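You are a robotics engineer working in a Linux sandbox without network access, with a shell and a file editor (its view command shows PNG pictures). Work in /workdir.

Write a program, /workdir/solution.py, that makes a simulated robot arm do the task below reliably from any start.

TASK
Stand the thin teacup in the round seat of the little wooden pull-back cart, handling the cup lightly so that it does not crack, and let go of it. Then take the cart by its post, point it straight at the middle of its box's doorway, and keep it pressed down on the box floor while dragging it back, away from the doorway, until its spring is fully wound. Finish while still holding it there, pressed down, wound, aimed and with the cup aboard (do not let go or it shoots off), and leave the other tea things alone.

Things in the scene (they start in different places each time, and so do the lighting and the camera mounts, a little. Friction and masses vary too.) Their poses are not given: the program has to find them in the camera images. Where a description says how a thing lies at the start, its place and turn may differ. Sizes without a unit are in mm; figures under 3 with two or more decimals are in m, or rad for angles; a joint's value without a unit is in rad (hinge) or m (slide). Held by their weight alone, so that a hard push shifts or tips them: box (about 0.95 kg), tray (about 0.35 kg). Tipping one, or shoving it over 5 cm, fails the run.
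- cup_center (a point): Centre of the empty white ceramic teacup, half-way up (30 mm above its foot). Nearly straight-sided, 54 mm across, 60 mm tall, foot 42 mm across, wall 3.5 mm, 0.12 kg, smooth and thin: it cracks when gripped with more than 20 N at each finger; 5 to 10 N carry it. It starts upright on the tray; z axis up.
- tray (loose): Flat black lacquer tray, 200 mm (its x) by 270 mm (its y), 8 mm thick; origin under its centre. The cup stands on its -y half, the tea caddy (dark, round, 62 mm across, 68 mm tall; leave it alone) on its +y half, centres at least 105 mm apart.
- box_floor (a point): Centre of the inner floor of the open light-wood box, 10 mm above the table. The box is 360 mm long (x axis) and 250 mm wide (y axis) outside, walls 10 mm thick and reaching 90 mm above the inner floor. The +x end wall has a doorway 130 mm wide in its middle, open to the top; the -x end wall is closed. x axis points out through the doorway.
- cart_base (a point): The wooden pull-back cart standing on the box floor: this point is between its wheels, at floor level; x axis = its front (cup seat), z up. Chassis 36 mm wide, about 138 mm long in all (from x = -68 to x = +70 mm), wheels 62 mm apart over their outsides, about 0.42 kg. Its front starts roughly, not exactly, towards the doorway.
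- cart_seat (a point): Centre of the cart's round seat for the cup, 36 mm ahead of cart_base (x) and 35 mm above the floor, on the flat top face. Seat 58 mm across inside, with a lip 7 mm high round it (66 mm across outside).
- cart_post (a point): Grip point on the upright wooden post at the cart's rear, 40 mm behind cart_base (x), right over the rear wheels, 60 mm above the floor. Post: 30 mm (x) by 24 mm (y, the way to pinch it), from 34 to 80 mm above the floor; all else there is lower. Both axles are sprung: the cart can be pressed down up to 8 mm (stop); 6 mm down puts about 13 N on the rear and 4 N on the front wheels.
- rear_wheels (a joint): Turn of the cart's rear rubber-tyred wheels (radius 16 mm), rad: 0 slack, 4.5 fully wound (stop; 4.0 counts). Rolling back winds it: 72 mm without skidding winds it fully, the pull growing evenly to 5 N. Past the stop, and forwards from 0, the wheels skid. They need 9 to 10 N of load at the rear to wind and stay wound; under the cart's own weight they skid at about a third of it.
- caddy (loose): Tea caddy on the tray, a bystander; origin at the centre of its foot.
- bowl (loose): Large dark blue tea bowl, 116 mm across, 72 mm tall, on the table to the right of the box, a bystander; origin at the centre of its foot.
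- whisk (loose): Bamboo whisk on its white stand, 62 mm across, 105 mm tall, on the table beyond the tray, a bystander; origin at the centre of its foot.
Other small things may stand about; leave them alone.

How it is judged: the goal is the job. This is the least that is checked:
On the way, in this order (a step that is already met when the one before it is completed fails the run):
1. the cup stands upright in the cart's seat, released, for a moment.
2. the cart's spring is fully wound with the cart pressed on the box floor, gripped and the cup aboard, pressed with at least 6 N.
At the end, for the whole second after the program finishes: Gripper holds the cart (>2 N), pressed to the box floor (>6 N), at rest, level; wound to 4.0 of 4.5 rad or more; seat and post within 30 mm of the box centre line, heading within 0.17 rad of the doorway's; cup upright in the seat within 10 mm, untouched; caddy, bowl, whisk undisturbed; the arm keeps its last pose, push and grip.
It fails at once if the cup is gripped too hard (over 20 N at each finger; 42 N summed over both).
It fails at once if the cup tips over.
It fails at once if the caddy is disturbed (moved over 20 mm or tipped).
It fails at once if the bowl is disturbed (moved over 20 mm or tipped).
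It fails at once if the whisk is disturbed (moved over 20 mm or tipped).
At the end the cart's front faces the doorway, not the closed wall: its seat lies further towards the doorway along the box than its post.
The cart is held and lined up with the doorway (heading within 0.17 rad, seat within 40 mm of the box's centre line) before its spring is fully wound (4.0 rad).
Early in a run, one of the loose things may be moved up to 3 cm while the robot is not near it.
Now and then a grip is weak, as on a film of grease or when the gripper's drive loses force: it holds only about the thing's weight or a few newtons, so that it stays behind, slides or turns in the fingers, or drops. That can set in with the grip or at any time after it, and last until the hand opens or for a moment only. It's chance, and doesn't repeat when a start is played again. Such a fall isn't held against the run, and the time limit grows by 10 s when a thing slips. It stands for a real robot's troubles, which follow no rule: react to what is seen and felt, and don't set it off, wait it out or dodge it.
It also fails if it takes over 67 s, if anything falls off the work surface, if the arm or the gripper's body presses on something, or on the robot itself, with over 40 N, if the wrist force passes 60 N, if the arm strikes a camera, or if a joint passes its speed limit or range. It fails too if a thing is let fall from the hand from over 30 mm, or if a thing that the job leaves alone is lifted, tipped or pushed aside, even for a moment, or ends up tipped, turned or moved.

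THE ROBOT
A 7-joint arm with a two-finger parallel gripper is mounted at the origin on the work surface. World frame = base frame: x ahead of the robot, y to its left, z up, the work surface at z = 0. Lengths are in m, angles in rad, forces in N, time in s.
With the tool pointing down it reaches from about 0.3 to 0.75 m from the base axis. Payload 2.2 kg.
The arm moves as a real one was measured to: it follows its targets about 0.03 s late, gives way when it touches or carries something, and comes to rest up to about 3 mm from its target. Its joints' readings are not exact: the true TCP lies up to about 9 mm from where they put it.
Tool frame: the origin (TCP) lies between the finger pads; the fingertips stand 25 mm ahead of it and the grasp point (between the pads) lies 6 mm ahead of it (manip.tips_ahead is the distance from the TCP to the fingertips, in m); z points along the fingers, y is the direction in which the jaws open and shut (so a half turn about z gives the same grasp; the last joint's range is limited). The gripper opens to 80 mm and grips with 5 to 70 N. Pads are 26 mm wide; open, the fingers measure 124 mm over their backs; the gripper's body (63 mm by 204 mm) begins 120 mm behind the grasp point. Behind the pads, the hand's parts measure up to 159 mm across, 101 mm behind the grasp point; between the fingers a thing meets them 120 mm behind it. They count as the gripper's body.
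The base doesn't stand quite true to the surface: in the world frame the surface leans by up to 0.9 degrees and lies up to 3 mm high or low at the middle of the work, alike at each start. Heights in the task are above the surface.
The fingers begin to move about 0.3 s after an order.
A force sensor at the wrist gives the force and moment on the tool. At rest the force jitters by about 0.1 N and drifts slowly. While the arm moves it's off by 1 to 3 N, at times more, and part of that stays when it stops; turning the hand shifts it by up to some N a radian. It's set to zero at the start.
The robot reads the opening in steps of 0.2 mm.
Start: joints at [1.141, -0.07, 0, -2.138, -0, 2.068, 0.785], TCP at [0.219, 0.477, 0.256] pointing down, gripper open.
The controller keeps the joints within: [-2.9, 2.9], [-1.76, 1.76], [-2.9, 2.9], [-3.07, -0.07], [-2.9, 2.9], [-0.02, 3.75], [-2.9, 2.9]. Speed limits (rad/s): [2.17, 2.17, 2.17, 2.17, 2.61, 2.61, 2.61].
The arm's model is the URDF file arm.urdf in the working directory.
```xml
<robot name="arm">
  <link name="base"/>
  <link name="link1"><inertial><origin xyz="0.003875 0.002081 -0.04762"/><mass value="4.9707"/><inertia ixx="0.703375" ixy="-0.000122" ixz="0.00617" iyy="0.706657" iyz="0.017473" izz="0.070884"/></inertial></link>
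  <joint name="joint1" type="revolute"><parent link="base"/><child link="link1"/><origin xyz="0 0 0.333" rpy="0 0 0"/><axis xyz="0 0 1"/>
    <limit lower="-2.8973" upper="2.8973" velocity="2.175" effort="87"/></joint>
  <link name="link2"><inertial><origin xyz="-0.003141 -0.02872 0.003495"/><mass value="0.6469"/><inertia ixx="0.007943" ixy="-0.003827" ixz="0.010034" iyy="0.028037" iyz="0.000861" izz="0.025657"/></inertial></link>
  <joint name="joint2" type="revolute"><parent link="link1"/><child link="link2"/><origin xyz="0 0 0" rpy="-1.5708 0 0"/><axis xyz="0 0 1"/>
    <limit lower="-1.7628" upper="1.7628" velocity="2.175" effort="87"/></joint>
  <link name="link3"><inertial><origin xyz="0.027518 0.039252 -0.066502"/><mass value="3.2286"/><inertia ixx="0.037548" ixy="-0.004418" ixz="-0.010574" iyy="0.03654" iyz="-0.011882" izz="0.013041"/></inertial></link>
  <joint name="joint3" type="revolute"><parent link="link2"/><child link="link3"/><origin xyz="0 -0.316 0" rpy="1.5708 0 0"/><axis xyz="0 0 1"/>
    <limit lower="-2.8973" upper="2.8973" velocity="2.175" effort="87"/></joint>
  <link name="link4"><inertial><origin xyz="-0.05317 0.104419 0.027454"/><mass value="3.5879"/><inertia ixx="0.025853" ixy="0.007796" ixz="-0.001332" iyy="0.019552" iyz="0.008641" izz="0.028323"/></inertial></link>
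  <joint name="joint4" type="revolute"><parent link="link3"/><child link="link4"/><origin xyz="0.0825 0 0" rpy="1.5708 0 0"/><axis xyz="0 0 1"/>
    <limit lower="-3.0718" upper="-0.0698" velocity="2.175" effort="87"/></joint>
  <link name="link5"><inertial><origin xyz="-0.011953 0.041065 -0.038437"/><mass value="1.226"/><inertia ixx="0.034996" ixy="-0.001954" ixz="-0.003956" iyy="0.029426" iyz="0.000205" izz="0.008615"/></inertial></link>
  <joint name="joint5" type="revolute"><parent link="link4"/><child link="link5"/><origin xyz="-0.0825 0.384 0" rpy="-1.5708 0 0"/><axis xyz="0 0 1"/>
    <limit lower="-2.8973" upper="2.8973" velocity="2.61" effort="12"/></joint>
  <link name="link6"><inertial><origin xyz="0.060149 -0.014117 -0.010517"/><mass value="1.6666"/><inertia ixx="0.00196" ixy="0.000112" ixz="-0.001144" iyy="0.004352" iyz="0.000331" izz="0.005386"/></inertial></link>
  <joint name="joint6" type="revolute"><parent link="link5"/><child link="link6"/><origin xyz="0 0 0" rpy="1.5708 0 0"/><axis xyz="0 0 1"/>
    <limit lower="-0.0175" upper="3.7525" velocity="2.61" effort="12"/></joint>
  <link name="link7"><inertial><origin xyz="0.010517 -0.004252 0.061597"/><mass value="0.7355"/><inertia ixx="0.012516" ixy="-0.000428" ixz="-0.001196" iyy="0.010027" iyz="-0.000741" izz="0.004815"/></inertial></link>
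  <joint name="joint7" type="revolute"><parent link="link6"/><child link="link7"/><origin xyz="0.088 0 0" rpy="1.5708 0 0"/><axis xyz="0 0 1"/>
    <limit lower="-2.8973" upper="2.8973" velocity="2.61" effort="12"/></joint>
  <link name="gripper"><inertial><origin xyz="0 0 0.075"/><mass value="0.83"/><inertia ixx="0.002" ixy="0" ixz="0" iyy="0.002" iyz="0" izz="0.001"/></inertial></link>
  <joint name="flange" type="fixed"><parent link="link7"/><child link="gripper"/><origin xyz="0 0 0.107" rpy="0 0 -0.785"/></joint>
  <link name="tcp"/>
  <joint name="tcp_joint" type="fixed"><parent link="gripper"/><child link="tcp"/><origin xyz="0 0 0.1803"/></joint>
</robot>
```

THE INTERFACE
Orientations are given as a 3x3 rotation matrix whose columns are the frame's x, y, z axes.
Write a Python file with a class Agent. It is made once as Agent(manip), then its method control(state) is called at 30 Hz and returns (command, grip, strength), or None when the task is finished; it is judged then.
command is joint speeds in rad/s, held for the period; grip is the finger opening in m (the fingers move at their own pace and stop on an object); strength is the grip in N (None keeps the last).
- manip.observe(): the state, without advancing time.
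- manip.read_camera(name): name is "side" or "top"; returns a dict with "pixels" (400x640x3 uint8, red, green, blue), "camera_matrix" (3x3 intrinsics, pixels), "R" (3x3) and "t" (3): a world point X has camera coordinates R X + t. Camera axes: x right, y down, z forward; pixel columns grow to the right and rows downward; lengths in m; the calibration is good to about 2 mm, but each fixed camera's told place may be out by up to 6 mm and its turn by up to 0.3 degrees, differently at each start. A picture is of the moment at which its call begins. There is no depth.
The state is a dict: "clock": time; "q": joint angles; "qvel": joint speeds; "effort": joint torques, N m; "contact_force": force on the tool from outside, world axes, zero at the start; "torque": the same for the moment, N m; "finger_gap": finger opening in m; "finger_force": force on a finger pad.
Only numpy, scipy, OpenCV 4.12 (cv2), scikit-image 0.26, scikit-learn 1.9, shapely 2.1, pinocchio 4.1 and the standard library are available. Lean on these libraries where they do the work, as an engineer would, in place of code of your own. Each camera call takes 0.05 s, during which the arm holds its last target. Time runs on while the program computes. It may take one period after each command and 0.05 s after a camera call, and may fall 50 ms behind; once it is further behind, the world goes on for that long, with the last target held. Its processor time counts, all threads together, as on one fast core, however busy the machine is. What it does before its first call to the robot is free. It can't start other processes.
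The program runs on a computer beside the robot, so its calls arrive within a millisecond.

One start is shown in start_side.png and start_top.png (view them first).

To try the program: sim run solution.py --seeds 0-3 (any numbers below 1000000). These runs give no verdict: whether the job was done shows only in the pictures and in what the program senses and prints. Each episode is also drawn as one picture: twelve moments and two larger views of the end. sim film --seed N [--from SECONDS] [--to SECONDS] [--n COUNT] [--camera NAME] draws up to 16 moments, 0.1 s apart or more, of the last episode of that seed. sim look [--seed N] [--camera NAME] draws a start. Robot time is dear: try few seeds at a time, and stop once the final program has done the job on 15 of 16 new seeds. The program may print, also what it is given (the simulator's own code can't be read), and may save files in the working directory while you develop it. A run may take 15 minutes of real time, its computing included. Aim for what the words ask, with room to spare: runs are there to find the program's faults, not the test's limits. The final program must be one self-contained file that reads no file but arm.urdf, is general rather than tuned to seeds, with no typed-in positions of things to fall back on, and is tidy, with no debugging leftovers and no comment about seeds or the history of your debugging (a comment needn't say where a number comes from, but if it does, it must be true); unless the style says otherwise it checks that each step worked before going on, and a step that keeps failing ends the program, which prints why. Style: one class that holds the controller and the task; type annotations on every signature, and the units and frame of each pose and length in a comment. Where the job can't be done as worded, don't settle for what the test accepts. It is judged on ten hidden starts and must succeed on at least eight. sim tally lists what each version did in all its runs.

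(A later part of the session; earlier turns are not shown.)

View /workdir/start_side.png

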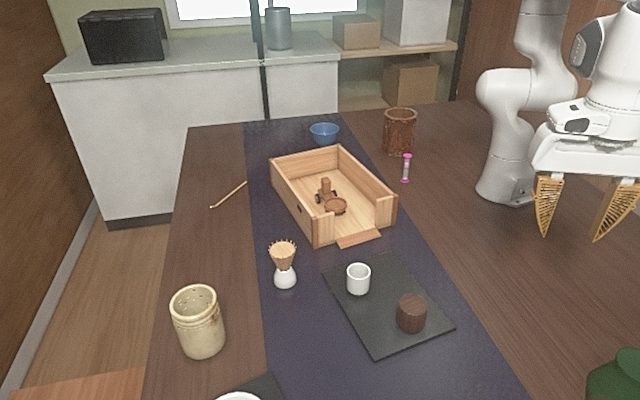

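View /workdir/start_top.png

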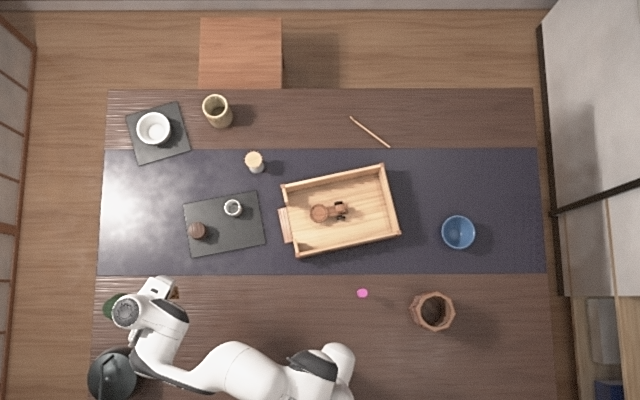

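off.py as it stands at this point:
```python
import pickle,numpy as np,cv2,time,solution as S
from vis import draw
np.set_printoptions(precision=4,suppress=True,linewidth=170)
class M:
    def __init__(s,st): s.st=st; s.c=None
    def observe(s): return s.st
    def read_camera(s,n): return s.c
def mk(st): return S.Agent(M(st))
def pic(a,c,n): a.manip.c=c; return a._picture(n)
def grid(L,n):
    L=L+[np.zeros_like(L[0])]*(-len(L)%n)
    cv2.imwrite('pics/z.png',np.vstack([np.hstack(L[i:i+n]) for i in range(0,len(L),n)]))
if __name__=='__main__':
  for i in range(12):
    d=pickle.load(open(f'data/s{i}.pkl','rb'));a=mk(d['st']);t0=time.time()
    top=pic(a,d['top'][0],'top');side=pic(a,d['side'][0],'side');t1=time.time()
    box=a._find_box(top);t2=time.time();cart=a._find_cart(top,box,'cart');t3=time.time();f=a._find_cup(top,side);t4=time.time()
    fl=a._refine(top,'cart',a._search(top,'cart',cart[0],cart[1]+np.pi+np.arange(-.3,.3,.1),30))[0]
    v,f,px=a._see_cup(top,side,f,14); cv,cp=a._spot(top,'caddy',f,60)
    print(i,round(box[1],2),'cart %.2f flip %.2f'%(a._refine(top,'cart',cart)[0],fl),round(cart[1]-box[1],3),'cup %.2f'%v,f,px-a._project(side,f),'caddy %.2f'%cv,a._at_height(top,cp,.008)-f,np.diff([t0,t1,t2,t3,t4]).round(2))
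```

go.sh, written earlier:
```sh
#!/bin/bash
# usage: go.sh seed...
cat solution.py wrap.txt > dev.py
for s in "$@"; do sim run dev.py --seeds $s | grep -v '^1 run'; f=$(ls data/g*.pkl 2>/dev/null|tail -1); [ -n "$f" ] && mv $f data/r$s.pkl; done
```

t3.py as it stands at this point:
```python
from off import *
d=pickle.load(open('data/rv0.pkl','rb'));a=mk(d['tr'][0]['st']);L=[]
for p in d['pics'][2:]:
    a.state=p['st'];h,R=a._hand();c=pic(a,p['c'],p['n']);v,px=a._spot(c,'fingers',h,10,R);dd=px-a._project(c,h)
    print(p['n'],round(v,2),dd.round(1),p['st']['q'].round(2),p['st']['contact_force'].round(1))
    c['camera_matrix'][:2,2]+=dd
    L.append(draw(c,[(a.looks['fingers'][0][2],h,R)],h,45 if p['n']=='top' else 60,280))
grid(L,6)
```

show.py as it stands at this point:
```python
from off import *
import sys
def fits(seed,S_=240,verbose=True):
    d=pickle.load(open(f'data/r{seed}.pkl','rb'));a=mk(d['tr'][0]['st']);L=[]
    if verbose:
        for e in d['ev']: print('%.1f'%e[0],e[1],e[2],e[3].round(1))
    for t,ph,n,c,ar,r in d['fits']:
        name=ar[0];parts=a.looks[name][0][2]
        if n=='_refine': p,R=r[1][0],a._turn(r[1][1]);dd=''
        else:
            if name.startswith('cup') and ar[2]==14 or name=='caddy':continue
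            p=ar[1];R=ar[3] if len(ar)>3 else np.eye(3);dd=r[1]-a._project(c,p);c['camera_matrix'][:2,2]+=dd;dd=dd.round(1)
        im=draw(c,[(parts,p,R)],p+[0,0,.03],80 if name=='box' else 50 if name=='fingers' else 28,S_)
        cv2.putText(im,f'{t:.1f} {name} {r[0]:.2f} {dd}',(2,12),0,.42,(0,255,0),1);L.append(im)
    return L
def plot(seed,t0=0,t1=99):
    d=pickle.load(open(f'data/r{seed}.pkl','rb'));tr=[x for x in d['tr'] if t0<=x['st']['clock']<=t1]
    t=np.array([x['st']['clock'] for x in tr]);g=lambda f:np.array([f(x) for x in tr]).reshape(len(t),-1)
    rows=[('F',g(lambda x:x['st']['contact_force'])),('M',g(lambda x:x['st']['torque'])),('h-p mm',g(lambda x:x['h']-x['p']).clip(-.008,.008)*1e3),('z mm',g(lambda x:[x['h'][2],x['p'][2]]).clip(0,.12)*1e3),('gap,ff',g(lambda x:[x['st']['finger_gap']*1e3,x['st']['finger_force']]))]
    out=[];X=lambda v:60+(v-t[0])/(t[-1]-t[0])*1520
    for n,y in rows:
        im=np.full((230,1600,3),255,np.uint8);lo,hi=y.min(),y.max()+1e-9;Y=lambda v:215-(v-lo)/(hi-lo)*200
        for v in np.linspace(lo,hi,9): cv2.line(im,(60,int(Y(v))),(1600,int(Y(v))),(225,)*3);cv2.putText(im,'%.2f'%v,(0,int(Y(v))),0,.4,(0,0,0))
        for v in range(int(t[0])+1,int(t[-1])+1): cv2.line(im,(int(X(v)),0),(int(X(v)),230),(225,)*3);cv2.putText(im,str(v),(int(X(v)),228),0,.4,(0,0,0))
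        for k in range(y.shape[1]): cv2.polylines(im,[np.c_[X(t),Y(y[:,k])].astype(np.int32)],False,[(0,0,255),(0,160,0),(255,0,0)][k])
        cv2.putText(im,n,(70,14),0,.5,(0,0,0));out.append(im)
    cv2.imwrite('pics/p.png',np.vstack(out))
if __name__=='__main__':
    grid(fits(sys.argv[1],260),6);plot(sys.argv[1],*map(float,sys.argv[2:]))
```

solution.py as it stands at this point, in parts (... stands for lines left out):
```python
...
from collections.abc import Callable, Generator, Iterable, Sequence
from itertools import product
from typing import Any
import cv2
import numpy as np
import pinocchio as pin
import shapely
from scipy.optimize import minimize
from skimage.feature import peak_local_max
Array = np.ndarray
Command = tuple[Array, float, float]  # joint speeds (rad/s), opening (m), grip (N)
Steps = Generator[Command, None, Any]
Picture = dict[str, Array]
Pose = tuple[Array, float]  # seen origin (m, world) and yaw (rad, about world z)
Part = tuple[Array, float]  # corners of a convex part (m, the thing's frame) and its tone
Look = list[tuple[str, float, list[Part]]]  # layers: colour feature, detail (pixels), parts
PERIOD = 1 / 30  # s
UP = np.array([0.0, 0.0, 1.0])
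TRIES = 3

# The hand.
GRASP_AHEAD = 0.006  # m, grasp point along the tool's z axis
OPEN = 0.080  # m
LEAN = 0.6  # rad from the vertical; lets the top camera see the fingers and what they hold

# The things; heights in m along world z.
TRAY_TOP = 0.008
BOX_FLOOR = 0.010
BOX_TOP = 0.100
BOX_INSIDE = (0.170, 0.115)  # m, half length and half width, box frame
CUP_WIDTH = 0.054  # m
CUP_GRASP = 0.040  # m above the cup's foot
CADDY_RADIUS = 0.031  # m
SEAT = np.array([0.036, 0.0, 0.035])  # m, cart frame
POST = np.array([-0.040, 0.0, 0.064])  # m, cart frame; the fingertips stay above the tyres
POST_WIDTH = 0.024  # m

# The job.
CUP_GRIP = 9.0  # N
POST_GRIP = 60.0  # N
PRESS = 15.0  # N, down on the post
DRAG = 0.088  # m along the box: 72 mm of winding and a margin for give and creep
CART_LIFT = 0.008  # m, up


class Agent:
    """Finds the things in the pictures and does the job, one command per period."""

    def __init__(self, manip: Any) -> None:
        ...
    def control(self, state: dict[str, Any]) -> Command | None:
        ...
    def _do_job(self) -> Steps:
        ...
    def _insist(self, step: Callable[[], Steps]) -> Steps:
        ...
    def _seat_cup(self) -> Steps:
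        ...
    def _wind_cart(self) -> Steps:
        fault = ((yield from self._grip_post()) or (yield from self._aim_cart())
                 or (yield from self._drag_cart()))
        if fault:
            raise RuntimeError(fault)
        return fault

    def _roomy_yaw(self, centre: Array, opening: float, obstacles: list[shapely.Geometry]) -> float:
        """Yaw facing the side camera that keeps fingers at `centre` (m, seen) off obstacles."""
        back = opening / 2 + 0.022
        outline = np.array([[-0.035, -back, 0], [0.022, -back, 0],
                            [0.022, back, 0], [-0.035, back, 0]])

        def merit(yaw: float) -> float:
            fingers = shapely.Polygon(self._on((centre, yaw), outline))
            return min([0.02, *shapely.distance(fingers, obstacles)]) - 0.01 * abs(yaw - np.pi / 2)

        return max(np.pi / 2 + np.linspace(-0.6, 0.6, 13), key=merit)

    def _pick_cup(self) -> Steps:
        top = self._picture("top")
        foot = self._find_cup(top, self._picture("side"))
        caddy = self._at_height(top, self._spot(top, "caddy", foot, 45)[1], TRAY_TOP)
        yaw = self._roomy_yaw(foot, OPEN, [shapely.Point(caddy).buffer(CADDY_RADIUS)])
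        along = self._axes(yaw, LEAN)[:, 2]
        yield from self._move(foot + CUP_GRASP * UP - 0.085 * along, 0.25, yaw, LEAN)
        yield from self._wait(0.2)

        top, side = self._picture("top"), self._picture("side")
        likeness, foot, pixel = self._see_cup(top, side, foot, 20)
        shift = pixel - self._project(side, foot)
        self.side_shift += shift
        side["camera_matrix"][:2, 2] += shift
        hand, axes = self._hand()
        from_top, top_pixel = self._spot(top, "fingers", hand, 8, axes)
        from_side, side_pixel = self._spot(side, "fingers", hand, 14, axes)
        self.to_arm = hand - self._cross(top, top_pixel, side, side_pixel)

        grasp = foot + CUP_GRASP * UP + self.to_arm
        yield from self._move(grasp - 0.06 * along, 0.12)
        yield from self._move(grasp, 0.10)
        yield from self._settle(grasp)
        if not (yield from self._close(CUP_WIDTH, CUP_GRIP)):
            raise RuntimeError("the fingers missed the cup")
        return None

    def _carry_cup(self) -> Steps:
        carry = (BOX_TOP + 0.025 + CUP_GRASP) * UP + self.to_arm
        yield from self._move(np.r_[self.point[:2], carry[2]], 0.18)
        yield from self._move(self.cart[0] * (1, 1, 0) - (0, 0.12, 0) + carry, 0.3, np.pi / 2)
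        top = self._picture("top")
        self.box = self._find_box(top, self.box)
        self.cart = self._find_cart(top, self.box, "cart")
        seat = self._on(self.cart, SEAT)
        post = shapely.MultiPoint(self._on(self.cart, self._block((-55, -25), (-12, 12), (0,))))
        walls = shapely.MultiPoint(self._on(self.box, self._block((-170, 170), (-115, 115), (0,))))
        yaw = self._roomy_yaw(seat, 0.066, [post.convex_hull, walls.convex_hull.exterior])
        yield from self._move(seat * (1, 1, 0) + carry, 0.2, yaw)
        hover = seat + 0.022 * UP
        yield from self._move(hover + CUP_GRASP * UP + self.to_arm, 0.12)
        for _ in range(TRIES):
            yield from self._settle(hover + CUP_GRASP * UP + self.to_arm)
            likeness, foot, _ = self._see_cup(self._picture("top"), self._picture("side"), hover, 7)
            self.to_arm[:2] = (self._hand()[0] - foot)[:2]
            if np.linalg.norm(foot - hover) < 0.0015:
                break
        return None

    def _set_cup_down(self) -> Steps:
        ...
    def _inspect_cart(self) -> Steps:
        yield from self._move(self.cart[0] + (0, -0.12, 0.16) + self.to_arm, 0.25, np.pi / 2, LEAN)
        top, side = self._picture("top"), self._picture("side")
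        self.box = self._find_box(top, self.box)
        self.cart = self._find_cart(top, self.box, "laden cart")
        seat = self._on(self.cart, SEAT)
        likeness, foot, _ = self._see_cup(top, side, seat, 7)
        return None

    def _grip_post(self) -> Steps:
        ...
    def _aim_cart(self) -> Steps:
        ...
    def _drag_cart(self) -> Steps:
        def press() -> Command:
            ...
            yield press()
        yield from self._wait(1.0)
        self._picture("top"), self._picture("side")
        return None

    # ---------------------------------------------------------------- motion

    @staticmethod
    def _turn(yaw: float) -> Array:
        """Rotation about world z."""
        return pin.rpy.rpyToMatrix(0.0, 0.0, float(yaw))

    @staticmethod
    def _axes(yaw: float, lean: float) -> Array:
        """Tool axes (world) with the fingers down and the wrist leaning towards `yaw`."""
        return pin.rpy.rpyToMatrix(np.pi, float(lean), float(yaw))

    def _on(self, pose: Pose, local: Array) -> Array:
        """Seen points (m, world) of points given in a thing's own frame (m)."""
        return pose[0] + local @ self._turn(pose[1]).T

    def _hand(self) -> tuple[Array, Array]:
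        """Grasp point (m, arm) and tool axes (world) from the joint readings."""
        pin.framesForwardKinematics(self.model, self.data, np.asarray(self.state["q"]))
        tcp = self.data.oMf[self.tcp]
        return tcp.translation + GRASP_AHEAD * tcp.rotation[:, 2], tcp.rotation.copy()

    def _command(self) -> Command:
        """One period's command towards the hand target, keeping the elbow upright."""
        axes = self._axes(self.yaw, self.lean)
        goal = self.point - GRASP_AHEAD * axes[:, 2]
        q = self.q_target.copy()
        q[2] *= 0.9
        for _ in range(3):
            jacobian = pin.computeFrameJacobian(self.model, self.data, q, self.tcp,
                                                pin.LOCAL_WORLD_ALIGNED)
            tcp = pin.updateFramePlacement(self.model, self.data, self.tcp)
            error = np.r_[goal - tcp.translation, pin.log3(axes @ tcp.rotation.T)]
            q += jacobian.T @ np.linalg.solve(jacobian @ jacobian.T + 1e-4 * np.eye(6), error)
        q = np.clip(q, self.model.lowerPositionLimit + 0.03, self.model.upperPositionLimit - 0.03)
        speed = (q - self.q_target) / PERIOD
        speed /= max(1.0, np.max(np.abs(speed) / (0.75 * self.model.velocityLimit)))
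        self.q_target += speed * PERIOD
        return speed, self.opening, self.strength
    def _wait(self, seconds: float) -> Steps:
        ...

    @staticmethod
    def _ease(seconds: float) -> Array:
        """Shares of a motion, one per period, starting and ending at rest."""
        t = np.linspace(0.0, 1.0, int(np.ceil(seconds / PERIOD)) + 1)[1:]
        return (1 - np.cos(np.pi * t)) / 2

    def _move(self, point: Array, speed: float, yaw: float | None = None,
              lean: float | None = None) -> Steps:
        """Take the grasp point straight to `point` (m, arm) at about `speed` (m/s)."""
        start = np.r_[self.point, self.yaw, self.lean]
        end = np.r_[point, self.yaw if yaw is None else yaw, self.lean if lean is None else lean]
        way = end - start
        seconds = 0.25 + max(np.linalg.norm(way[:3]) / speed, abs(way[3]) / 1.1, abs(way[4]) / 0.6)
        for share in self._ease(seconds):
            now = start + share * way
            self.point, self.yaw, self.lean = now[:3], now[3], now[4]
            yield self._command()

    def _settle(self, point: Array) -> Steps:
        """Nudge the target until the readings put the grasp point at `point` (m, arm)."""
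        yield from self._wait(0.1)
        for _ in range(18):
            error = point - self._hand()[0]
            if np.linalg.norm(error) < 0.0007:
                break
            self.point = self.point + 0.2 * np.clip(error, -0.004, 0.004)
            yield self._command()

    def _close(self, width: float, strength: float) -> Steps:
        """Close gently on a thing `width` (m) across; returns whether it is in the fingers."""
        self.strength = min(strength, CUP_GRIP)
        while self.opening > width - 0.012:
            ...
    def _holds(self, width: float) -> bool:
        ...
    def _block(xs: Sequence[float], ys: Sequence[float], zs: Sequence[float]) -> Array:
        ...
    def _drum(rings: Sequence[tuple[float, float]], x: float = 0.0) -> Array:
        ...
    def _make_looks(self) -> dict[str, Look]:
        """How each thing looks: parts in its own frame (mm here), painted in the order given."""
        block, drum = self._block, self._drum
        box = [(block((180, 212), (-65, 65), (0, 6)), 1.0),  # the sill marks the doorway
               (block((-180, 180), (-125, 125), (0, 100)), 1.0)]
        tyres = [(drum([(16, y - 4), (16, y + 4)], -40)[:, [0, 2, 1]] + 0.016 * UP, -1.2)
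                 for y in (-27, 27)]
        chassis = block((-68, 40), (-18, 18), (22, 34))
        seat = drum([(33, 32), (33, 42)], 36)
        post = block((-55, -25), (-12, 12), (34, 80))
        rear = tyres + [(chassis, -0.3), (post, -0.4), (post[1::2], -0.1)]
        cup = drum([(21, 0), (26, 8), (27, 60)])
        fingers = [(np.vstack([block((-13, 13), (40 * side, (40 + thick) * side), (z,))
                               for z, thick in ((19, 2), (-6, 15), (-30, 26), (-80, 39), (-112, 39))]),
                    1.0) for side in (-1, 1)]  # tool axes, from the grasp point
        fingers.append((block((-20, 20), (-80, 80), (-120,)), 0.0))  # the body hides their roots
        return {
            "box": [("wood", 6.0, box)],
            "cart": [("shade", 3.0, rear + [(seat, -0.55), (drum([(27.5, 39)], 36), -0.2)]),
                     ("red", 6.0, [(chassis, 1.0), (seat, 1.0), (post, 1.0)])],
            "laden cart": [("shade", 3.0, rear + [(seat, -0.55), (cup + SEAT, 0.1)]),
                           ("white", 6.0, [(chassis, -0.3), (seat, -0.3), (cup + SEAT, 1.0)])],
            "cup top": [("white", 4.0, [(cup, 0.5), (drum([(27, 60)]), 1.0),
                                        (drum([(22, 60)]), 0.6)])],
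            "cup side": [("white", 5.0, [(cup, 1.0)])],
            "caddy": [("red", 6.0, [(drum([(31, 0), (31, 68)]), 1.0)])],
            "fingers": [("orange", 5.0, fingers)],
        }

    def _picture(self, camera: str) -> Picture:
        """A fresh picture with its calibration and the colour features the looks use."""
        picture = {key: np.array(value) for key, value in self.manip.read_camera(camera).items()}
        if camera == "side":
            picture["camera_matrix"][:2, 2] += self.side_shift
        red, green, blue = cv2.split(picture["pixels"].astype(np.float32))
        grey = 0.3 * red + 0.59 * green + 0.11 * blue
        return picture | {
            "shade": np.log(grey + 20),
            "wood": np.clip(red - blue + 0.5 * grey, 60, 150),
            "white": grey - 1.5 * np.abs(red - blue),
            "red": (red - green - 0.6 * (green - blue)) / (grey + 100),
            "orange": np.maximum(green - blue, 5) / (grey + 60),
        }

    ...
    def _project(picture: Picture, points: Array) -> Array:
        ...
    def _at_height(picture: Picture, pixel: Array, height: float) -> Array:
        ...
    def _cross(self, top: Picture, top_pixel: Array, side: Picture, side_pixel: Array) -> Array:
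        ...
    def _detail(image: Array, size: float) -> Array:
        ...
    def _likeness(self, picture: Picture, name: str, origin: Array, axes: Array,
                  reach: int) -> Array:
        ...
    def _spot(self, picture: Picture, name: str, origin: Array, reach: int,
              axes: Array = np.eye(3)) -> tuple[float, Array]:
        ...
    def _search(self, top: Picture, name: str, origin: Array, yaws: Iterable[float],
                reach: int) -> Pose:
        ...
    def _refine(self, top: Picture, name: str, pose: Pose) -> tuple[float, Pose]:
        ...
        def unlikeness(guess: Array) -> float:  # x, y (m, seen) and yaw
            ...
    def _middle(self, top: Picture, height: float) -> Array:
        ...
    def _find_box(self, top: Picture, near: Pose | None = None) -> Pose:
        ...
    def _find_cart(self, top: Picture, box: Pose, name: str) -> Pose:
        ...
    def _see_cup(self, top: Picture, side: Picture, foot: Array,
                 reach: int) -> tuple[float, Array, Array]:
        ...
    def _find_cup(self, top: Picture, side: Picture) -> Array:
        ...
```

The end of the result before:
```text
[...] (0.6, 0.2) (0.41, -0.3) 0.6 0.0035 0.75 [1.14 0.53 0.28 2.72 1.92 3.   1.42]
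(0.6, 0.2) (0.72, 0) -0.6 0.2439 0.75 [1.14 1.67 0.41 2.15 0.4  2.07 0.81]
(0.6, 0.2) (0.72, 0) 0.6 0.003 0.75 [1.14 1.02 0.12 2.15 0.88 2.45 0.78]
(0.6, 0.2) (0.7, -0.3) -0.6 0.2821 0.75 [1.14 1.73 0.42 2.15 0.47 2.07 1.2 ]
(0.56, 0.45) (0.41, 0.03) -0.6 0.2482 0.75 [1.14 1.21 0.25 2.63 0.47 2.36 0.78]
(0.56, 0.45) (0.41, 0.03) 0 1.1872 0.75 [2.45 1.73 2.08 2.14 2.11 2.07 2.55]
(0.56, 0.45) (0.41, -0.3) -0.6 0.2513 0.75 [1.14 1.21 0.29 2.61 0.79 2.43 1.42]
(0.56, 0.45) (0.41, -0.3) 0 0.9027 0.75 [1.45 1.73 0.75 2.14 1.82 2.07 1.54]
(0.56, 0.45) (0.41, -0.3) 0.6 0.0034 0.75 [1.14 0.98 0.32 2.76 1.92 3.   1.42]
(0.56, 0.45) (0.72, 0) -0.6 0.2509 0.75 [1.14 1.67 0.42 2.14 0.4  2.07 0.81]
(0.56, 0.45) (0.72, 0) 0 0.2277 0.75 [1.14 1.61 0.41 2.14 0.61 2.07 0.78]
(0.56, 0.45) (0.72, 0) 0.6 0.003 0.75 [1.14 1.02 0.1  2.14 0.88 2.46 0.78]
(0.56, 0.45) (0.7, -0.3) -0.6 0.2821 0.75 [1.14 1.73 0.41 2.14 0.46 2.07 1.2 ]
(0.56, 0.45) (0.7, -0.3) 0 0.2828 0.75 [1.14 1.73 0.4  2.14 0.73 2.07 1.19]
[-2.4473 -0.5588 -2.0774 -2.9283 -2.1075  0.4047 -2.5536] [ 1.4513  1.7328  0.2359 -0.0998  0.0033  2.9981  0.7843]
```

```bash
cd /workdir; cat > ed.py <<'E'
import re
class Ed:
    def __init__(s): s.s=open('solution.py').read()
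    def rep(s,a,b):
        assert s.s.count(a)==1,(s.s.count(a),a); s.s=s.s.replace(a,b)
    def fn(s,name,new):
        m=re.search(r'    def %s\(.*?(?=\n\n    (def|@|# -)|\Z)'%name,s.s,re.S); assert m,name
        s.s=s.s[:m.start()]+new.strip('\n')+s.s[m.end():]
    def save(s): open('solution.py','w').write(s.s.rstrip('\n')+'\n')
E
python3 - <<'E'
from ed import Ed
e=Ed()
e.fn('_roomy_yaw','''
    @staticmethod
    def _sideways(point: Array) -> float:
        """Yaw pointing to the left of the line from the base to `point` (m, world)."""
        return np.arctan2(point[1], point[0]) + np.pi / 2

    def _roomy_yaw(self, centre: Array, opening: float, obstacles: list[shapely.Geometry]) -> float:
        """Yaw for the leaning hand at `centre` (m, seen): in easy reach and off the obstacles."""
        back = opening / 2 + 0.022
        outline = np.array([[0.035, -back, 0], [-0.022, -back, 0],  # m, from `centre`, x along yaw
                            [-0.022, back, 0], [0.035, back, 0]])

        def merit(yaw: float) -> float:
            fingers = shapely.Polygon(self._on((centre, yaw), outline))
            reach = np.linalg.norm(self._on((centre, yaw), WRIST_ASIDE)[:2])
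            return (min([0.015, *shapely.distance(fingers, obstacles)])
                    - abs(reach - np.clip(reach, *WRIST_REACH))
                    - 0.005 * abs(yaw - self._sideways(centre)))

        return max(self._sideways(centre) + np.linspace(-0.8, 0.6, 15), key=merit)

    def _stand_by(self, height: float) -> Steps:
        """Go beside the cart, at `height` (m, arm), where the top camera sees past the hand."""
        point = self._on((self.cart[0], self._sideways(self.cart[0]) + 0.3), np.array([0.14, 0, 0]))
        yaw = self._roomy_yaw(point, OPEN, [])
        yield from self._move(np.r_[point[:2], height], 0.3, yaw, LEAN)
''')
e.rep('# The things; h','''WRIST_ASIDE = np.array([0.165, 0.0, 0.0])  # m, leaning wrist from the grasp point, x along the yaw
WRIST_REACH = (0.42, 0.75)  # m from the base axis

# The things; h''')
e.rep('they hold\n\n','they hold\n')
e.rep('''self._move(foot + CUP_GRASP * UP - 0.085 * along, 0.25, yaw, LEAN)''','''self._move(foot + (-0.10, 0.02, 0.13), 0.25, np.pi / 2, 0.45)''')
e.rep('''        yield from self._move(grasp - 0.06 * along, 0.12)
        yield from self._move(grasp, 0.10)
''','''        yield from self._move(grasp - 0.08 * along, 0.2, yaw, LEAN)
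        if (yield from self._move(grasp, 0.08, stop_at=KNOCK)):
            raise RuntimeError("knock")
''')
e.rep('CART_LIFT =','KNOCK = 8.0  # N, change of force that stops an approach\nCART_LIFT =')
e.rep('self._move(self.cart[0] * (1, 1, 0) - (0, 0.12, 0) + carry, 0.3, np.pi / 2)','self._stand_by(carry[2])')
e.rep('self._move(self.cart[0] + (0, -0.12, 0.16) + self.to_arm, 0.25, np.pi / 2, LEAN)','self._stand_by(0.22)')
e.fn('_move','''
    def _move(self, point: Array, speed: float, yaw: float | None = None,
              lean: float | None = None, stop_at: float = np.inf) -> Steps:
        """Take the grasp point straight to `point` (m, arm) at about `speed` (m/s).

        Returns whether it was cut short because the force changed by `stop_at` (N).
        """
        start = np.r_[self.point, self.yaw, self.lean]
        end = np.r_[point, self.yaw if yaw is None else yaw, self.lean if lean is None else lean]
        way = end - start
        seconds = 0.25 + max(np.linalg.norm(way[:3]) / speed, abs(way[3]) / 1.0, abs(way[4]) / 0.6)
        force = np.array(self.state["contact_force"])
        for share in self._ease(seconds):
            now = start + share * way
            self.point, self.yaw, self.lean = now[:3], now[3], now[4]
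            yield self._command()
            if np.linalg.norm(self.state["contact_force"] - force) > stop_at:
                self.point = self._hand()[0]
                return True
        return False
''')
e.save()
E
cat > t5.py <<'E'
from off import *
d=pickle.load(open('data/rv0.pkl','rb'));a=mk(d['tr'][0]['st']);L=[]
for p in d['pics'][2:]:
    a.state=p['st'];h,R=a._hand();c=pic(a,p['c'],p['n']);r,g,b=cv2.split(c['pixels'].astype(np.float32));l=.3*r+.59*g+.11*b;o=[]
    for f in (c['orange'],np.maximum(g-b,5),np.clip(g-b,10,45),np.clip((g-b)/(l+60),.08,.25)):
        c['orange']=f;v,px=a._spot(c,'fingers',h,10,R);dd=px-a._project(c,h);o+=['%.2f %5.1f %5.1f |'%(v,*dd)]
    print(p['n'][:3],*o)
    c['camera_matrix'][:2,2]+=dd
    L.append(draw(c,[(a.looks['fingers'][0][2],h,R)],h,45 if p['n']=='top' else 60,280))
grid(L,6)
E
python3 t5.py
```

View /workdir/pics/z.png

```text
top 0.69  -1.5  -1.0 | 0.86  -2.1  -1.0 | 0.89  -2.2  -1.0 | 0.69  -2.6  -0.4 |
sid 0.64   2.2   2.4 | 0.67   2.0   2.6 | 0.72   2.0   2.6 | 0.72   2.3   3.1 |
top 0.72  -1.4  -1.4 | 0.86  -1.9  -1.7 | 0.88  -2.0  -1.6 | 0.72  -1.7  -1.3 |
sid 0.63   0.6   1.7 | 0.82   1.0   1.0 | 0.85   1.0   1.0 | 0.69   0.6   2.2 |
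top 0.68  -2.0  -2.4 | 0.76  -1.8  -2.0 | 0.77  -1.8  -1.8 | 0.64  -2.1  -1.8 |
sid 0.65  -1.3   0.5 | 0.81  -1.7  -0.0 | 0.85  -1.7   0.0 | 0.74  -1.5   0.7 |
top 0.74  -1.5  -2.7 | 0.82  -1.5  -2.8 | 0.83  -1.5  -2.9 | 0.71  -1.3  -2.5 |
sid 0.55  -0.9   6.1 | 0.77  -0.2   5.8 | 0.82   0.1   6.0 | 0.63  -1.1   6.2 |
top 0.77  -1.2  -1.6 | 0.82  -1.2  -1.5 | 0.83  -1.4  -1.5 | 0.76  -1.2  -1.7 |
sid 0.60  -2.8   3.4 | 0.74  -2.1   3.0 | 0.81  -1.6   3.4 | 0.68  -3.2   3.8 |
top 0.14   8.5  -8.8 | 0.17   9.3  -9.6 | 0.17   9.0 -10.1 | 0.15   7.5 -11.0 |
sid 0.67  -2.4   2.6 | 0.72  -2.0   2.5 | 0.73  -2.4   2.8 | 0.69  -2.4   2.9 |
top 0.43  -1.7  -1.5 | 0.38  -2.2  -1.6 | 0.40  -2.2  -1.6 | 0.50  -1.8  -1.7 |
sid 0.71  -0.4   3.7 | 0.73  -0.7   4.2 | 0.72  -0.3   4.1 | 0.71  -0.2   4.1 |
top 0.72  -1.9  -2.6 | 0.82  -1.9  -2.2 | 0.81  -1.9  -2.3 | 0.68  -1.8  -3.2 |
sid 0.81   0.0   2.7 | 0.82   0.4   2.3 | 0.86   0.6   2.0 | 0.80   0.2   2.8 |
top 0.75  -1.7  -2.4 | 0.86  -2.2  -2.0 | 0.86  -2.2  -2.1 | 0.72  -2.0  -3.0 |
sid 0.76  -3.0  -4.2 | 0.84  -2.9  -4.8 | 0.82  -2.9  -4.8 | 0.78  -3.1  -4.1 |
```

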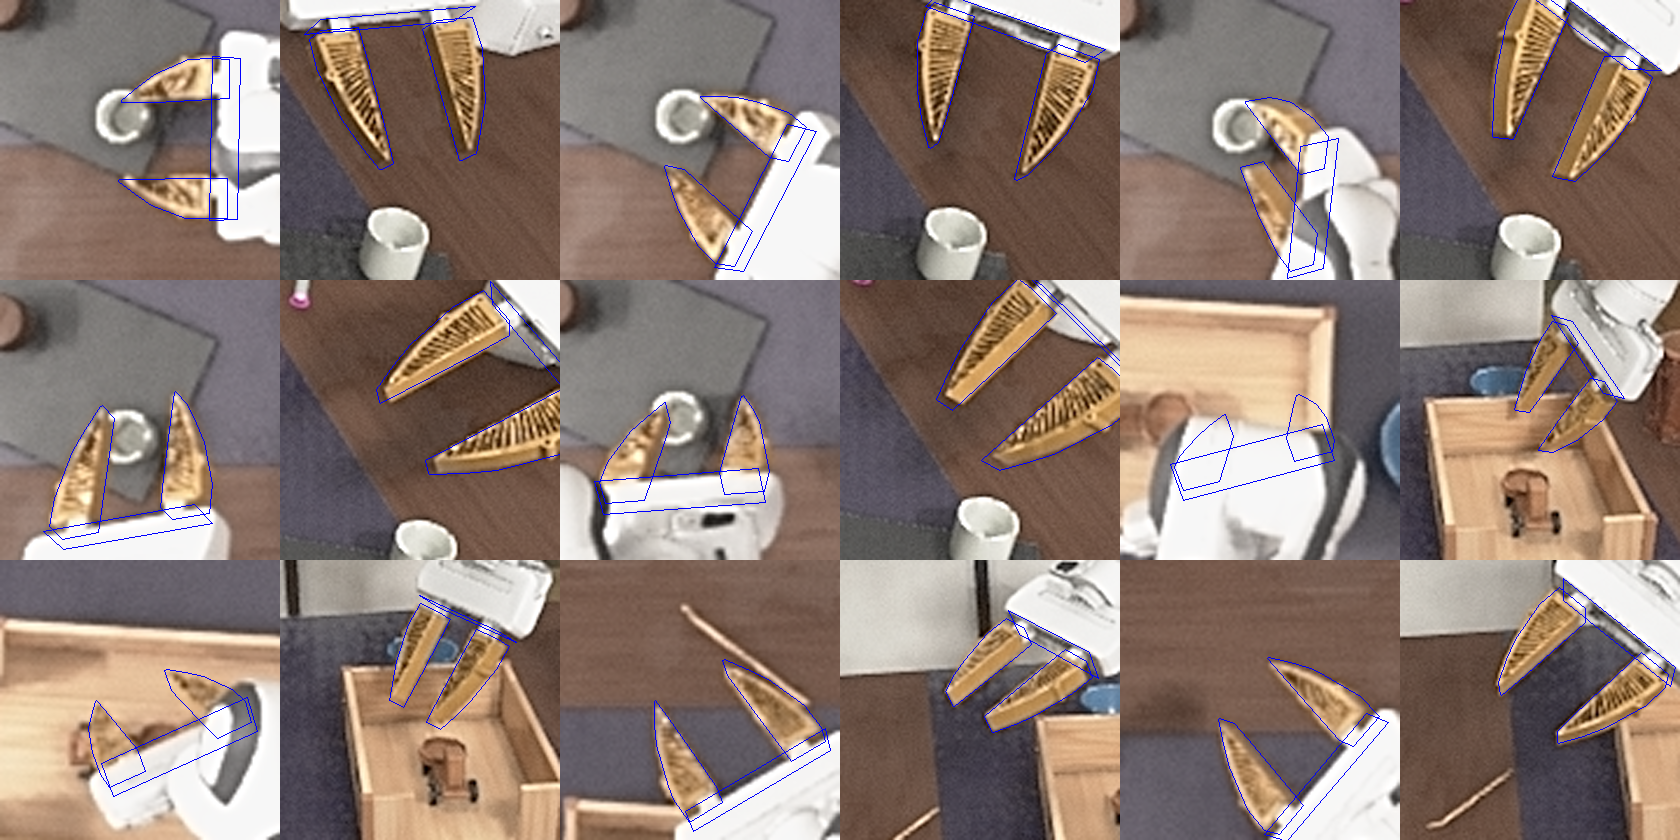

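```bash
cd /workdir; python3 - <<'E'
from ed import Ed
e=Ed()
e.rep('np.maximum(green - blue, 5) / (grey + 60)','np.clip(green - blue, 10, 45)')
e.rep('(-80, 80), (-120,)), 0.0))  # the body hides their roots','(-90, 90), (-140, -118)), 0.0))  # the hand, in front')
e.save()
w=open('wrap.txt').read()
w=w.replace('''        if c is None or st['clock']>76:
            _pk.dump(dict(tr=s.tr,pics=s.manip.pics,ev=s.ev,fits=s.fits),open(f'data/g{_tm.time_ns()}.pkl','wb')); return None
''','''        _pk.dump(dict(tr=s.tr,pics=s.manip.pics,ev=s.ev,fits=s.fits),s.f); s.f.flush(); s.tr=[];s.manip.pics=[];s.ev=[];s.fits=[]
''').replace("r=_Rec(m);","s.f=open(f'data/g{_tm.time_ns()}.pkl','wb'); r=_Rec(m);")
open('wrap.txt','w').write(w)
s=open('show.py').read().replace("pickle.load(open(f'data/r{seed}.pkl','rb'))","load(seed)").replace("import sys\n",'''import sys
def load(seed):
    f=open(f'data/r{seed}.pkl','rb');d=dict(tr=[],pics=[],ev=[],fits=[])
    while True:
        try: x=pickle.load(f)
        except Exception: return d
        for k in d: d[k]+=x[k]
''');open('show.py','w').write(s)
E
./go.sh 0; python3 show.py 0
```

View /workdir/pics/z.png

View /workdir/pics/p.png

```text
seed 0: ran (34.33 s, 0.46 s of it while the program computed)
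  peaks (forces smoothed over 0.04 s; joint_speed as a share of its limit): {'wrist_N': 16.86, 'joint_speed': 0.42}
seed 0 drawn, picture: /workdir/pics/film_15_0.png
5.6 _pick_cup None [-3.  -2.2 11.3]
10.6 _carry_cup None [-3.7 -2.8 11.3]
15.3 _set_cup_down None [-3.7 -2.8 11.3]
16.2 _inspect_cart None [-3.7 -2.8 11.3]
20.8 _grip_post None [-3.7 -2.8 11.3]
26.1 _aim_cart None [-3.7 -2.8 11.3]
32.9 _drag_cart None [-3.7 -2.8 11.3]
```

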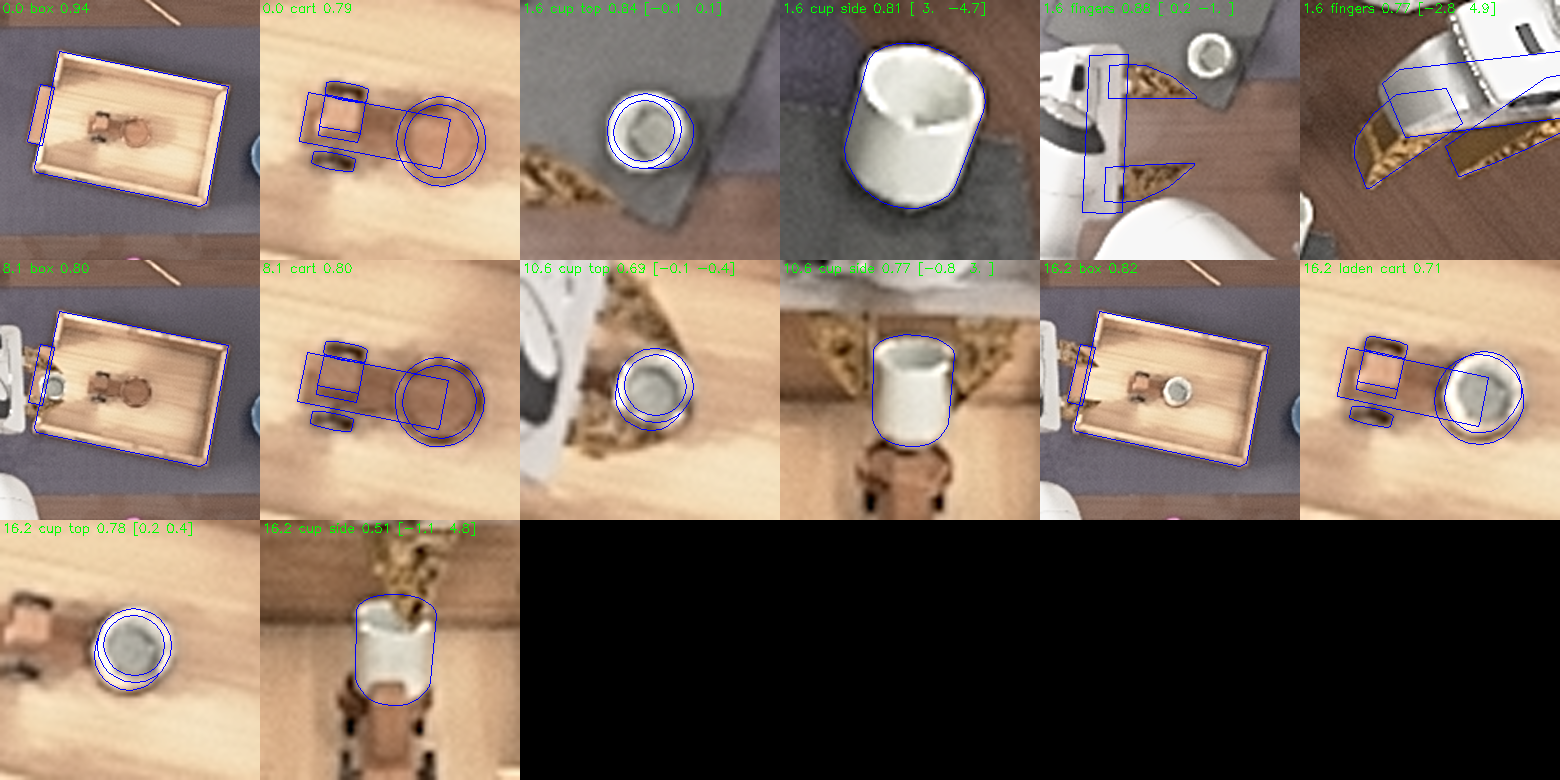

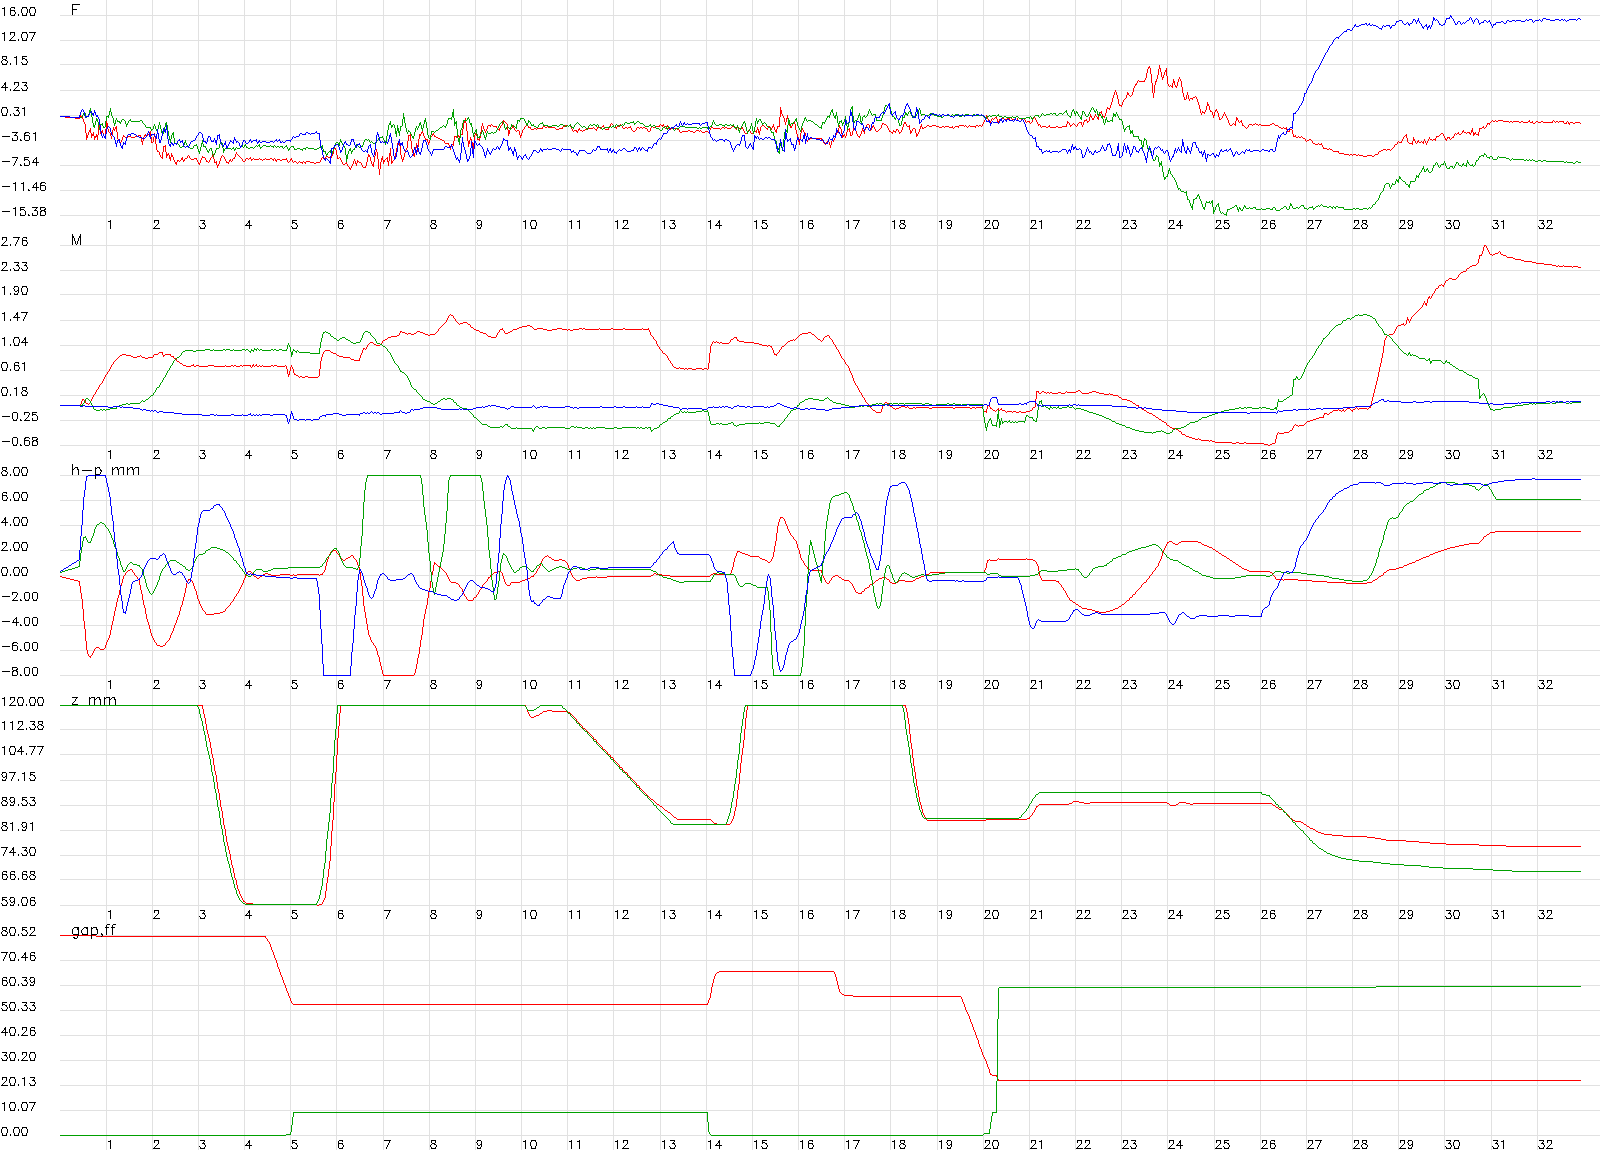

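```bash
cd /workdir; cat > cl.py <<'E'
from show import *
def close(seed,S_=480,last=None):
    d=load(seed);a=mk(d['tr'][0]['st']);L=[]
    for p in d['pics']:
        if p['n']=='side' and p['ph'] not in('_pick_cup','_inspect_cart'):
            a.state=p['st'];im=draw(p['c'],[],a._hand()[0]-[0,0,.015],36,S_);cv2.putText(im,'%s %.1f %s'%(seed,p['st']['clock'],p['ph']),(2,14),0,.5,(0,255,0));L.append(im)
    return L
if __name__=='__main__': grid(close(sys.argv[1]),3);plot(sys.argv[1],*map(float,sys.argv[2:]))
E
python3 cl.py 0 25 34
```

View /workdir/pics/z.png

View /workdir/pics/p.png

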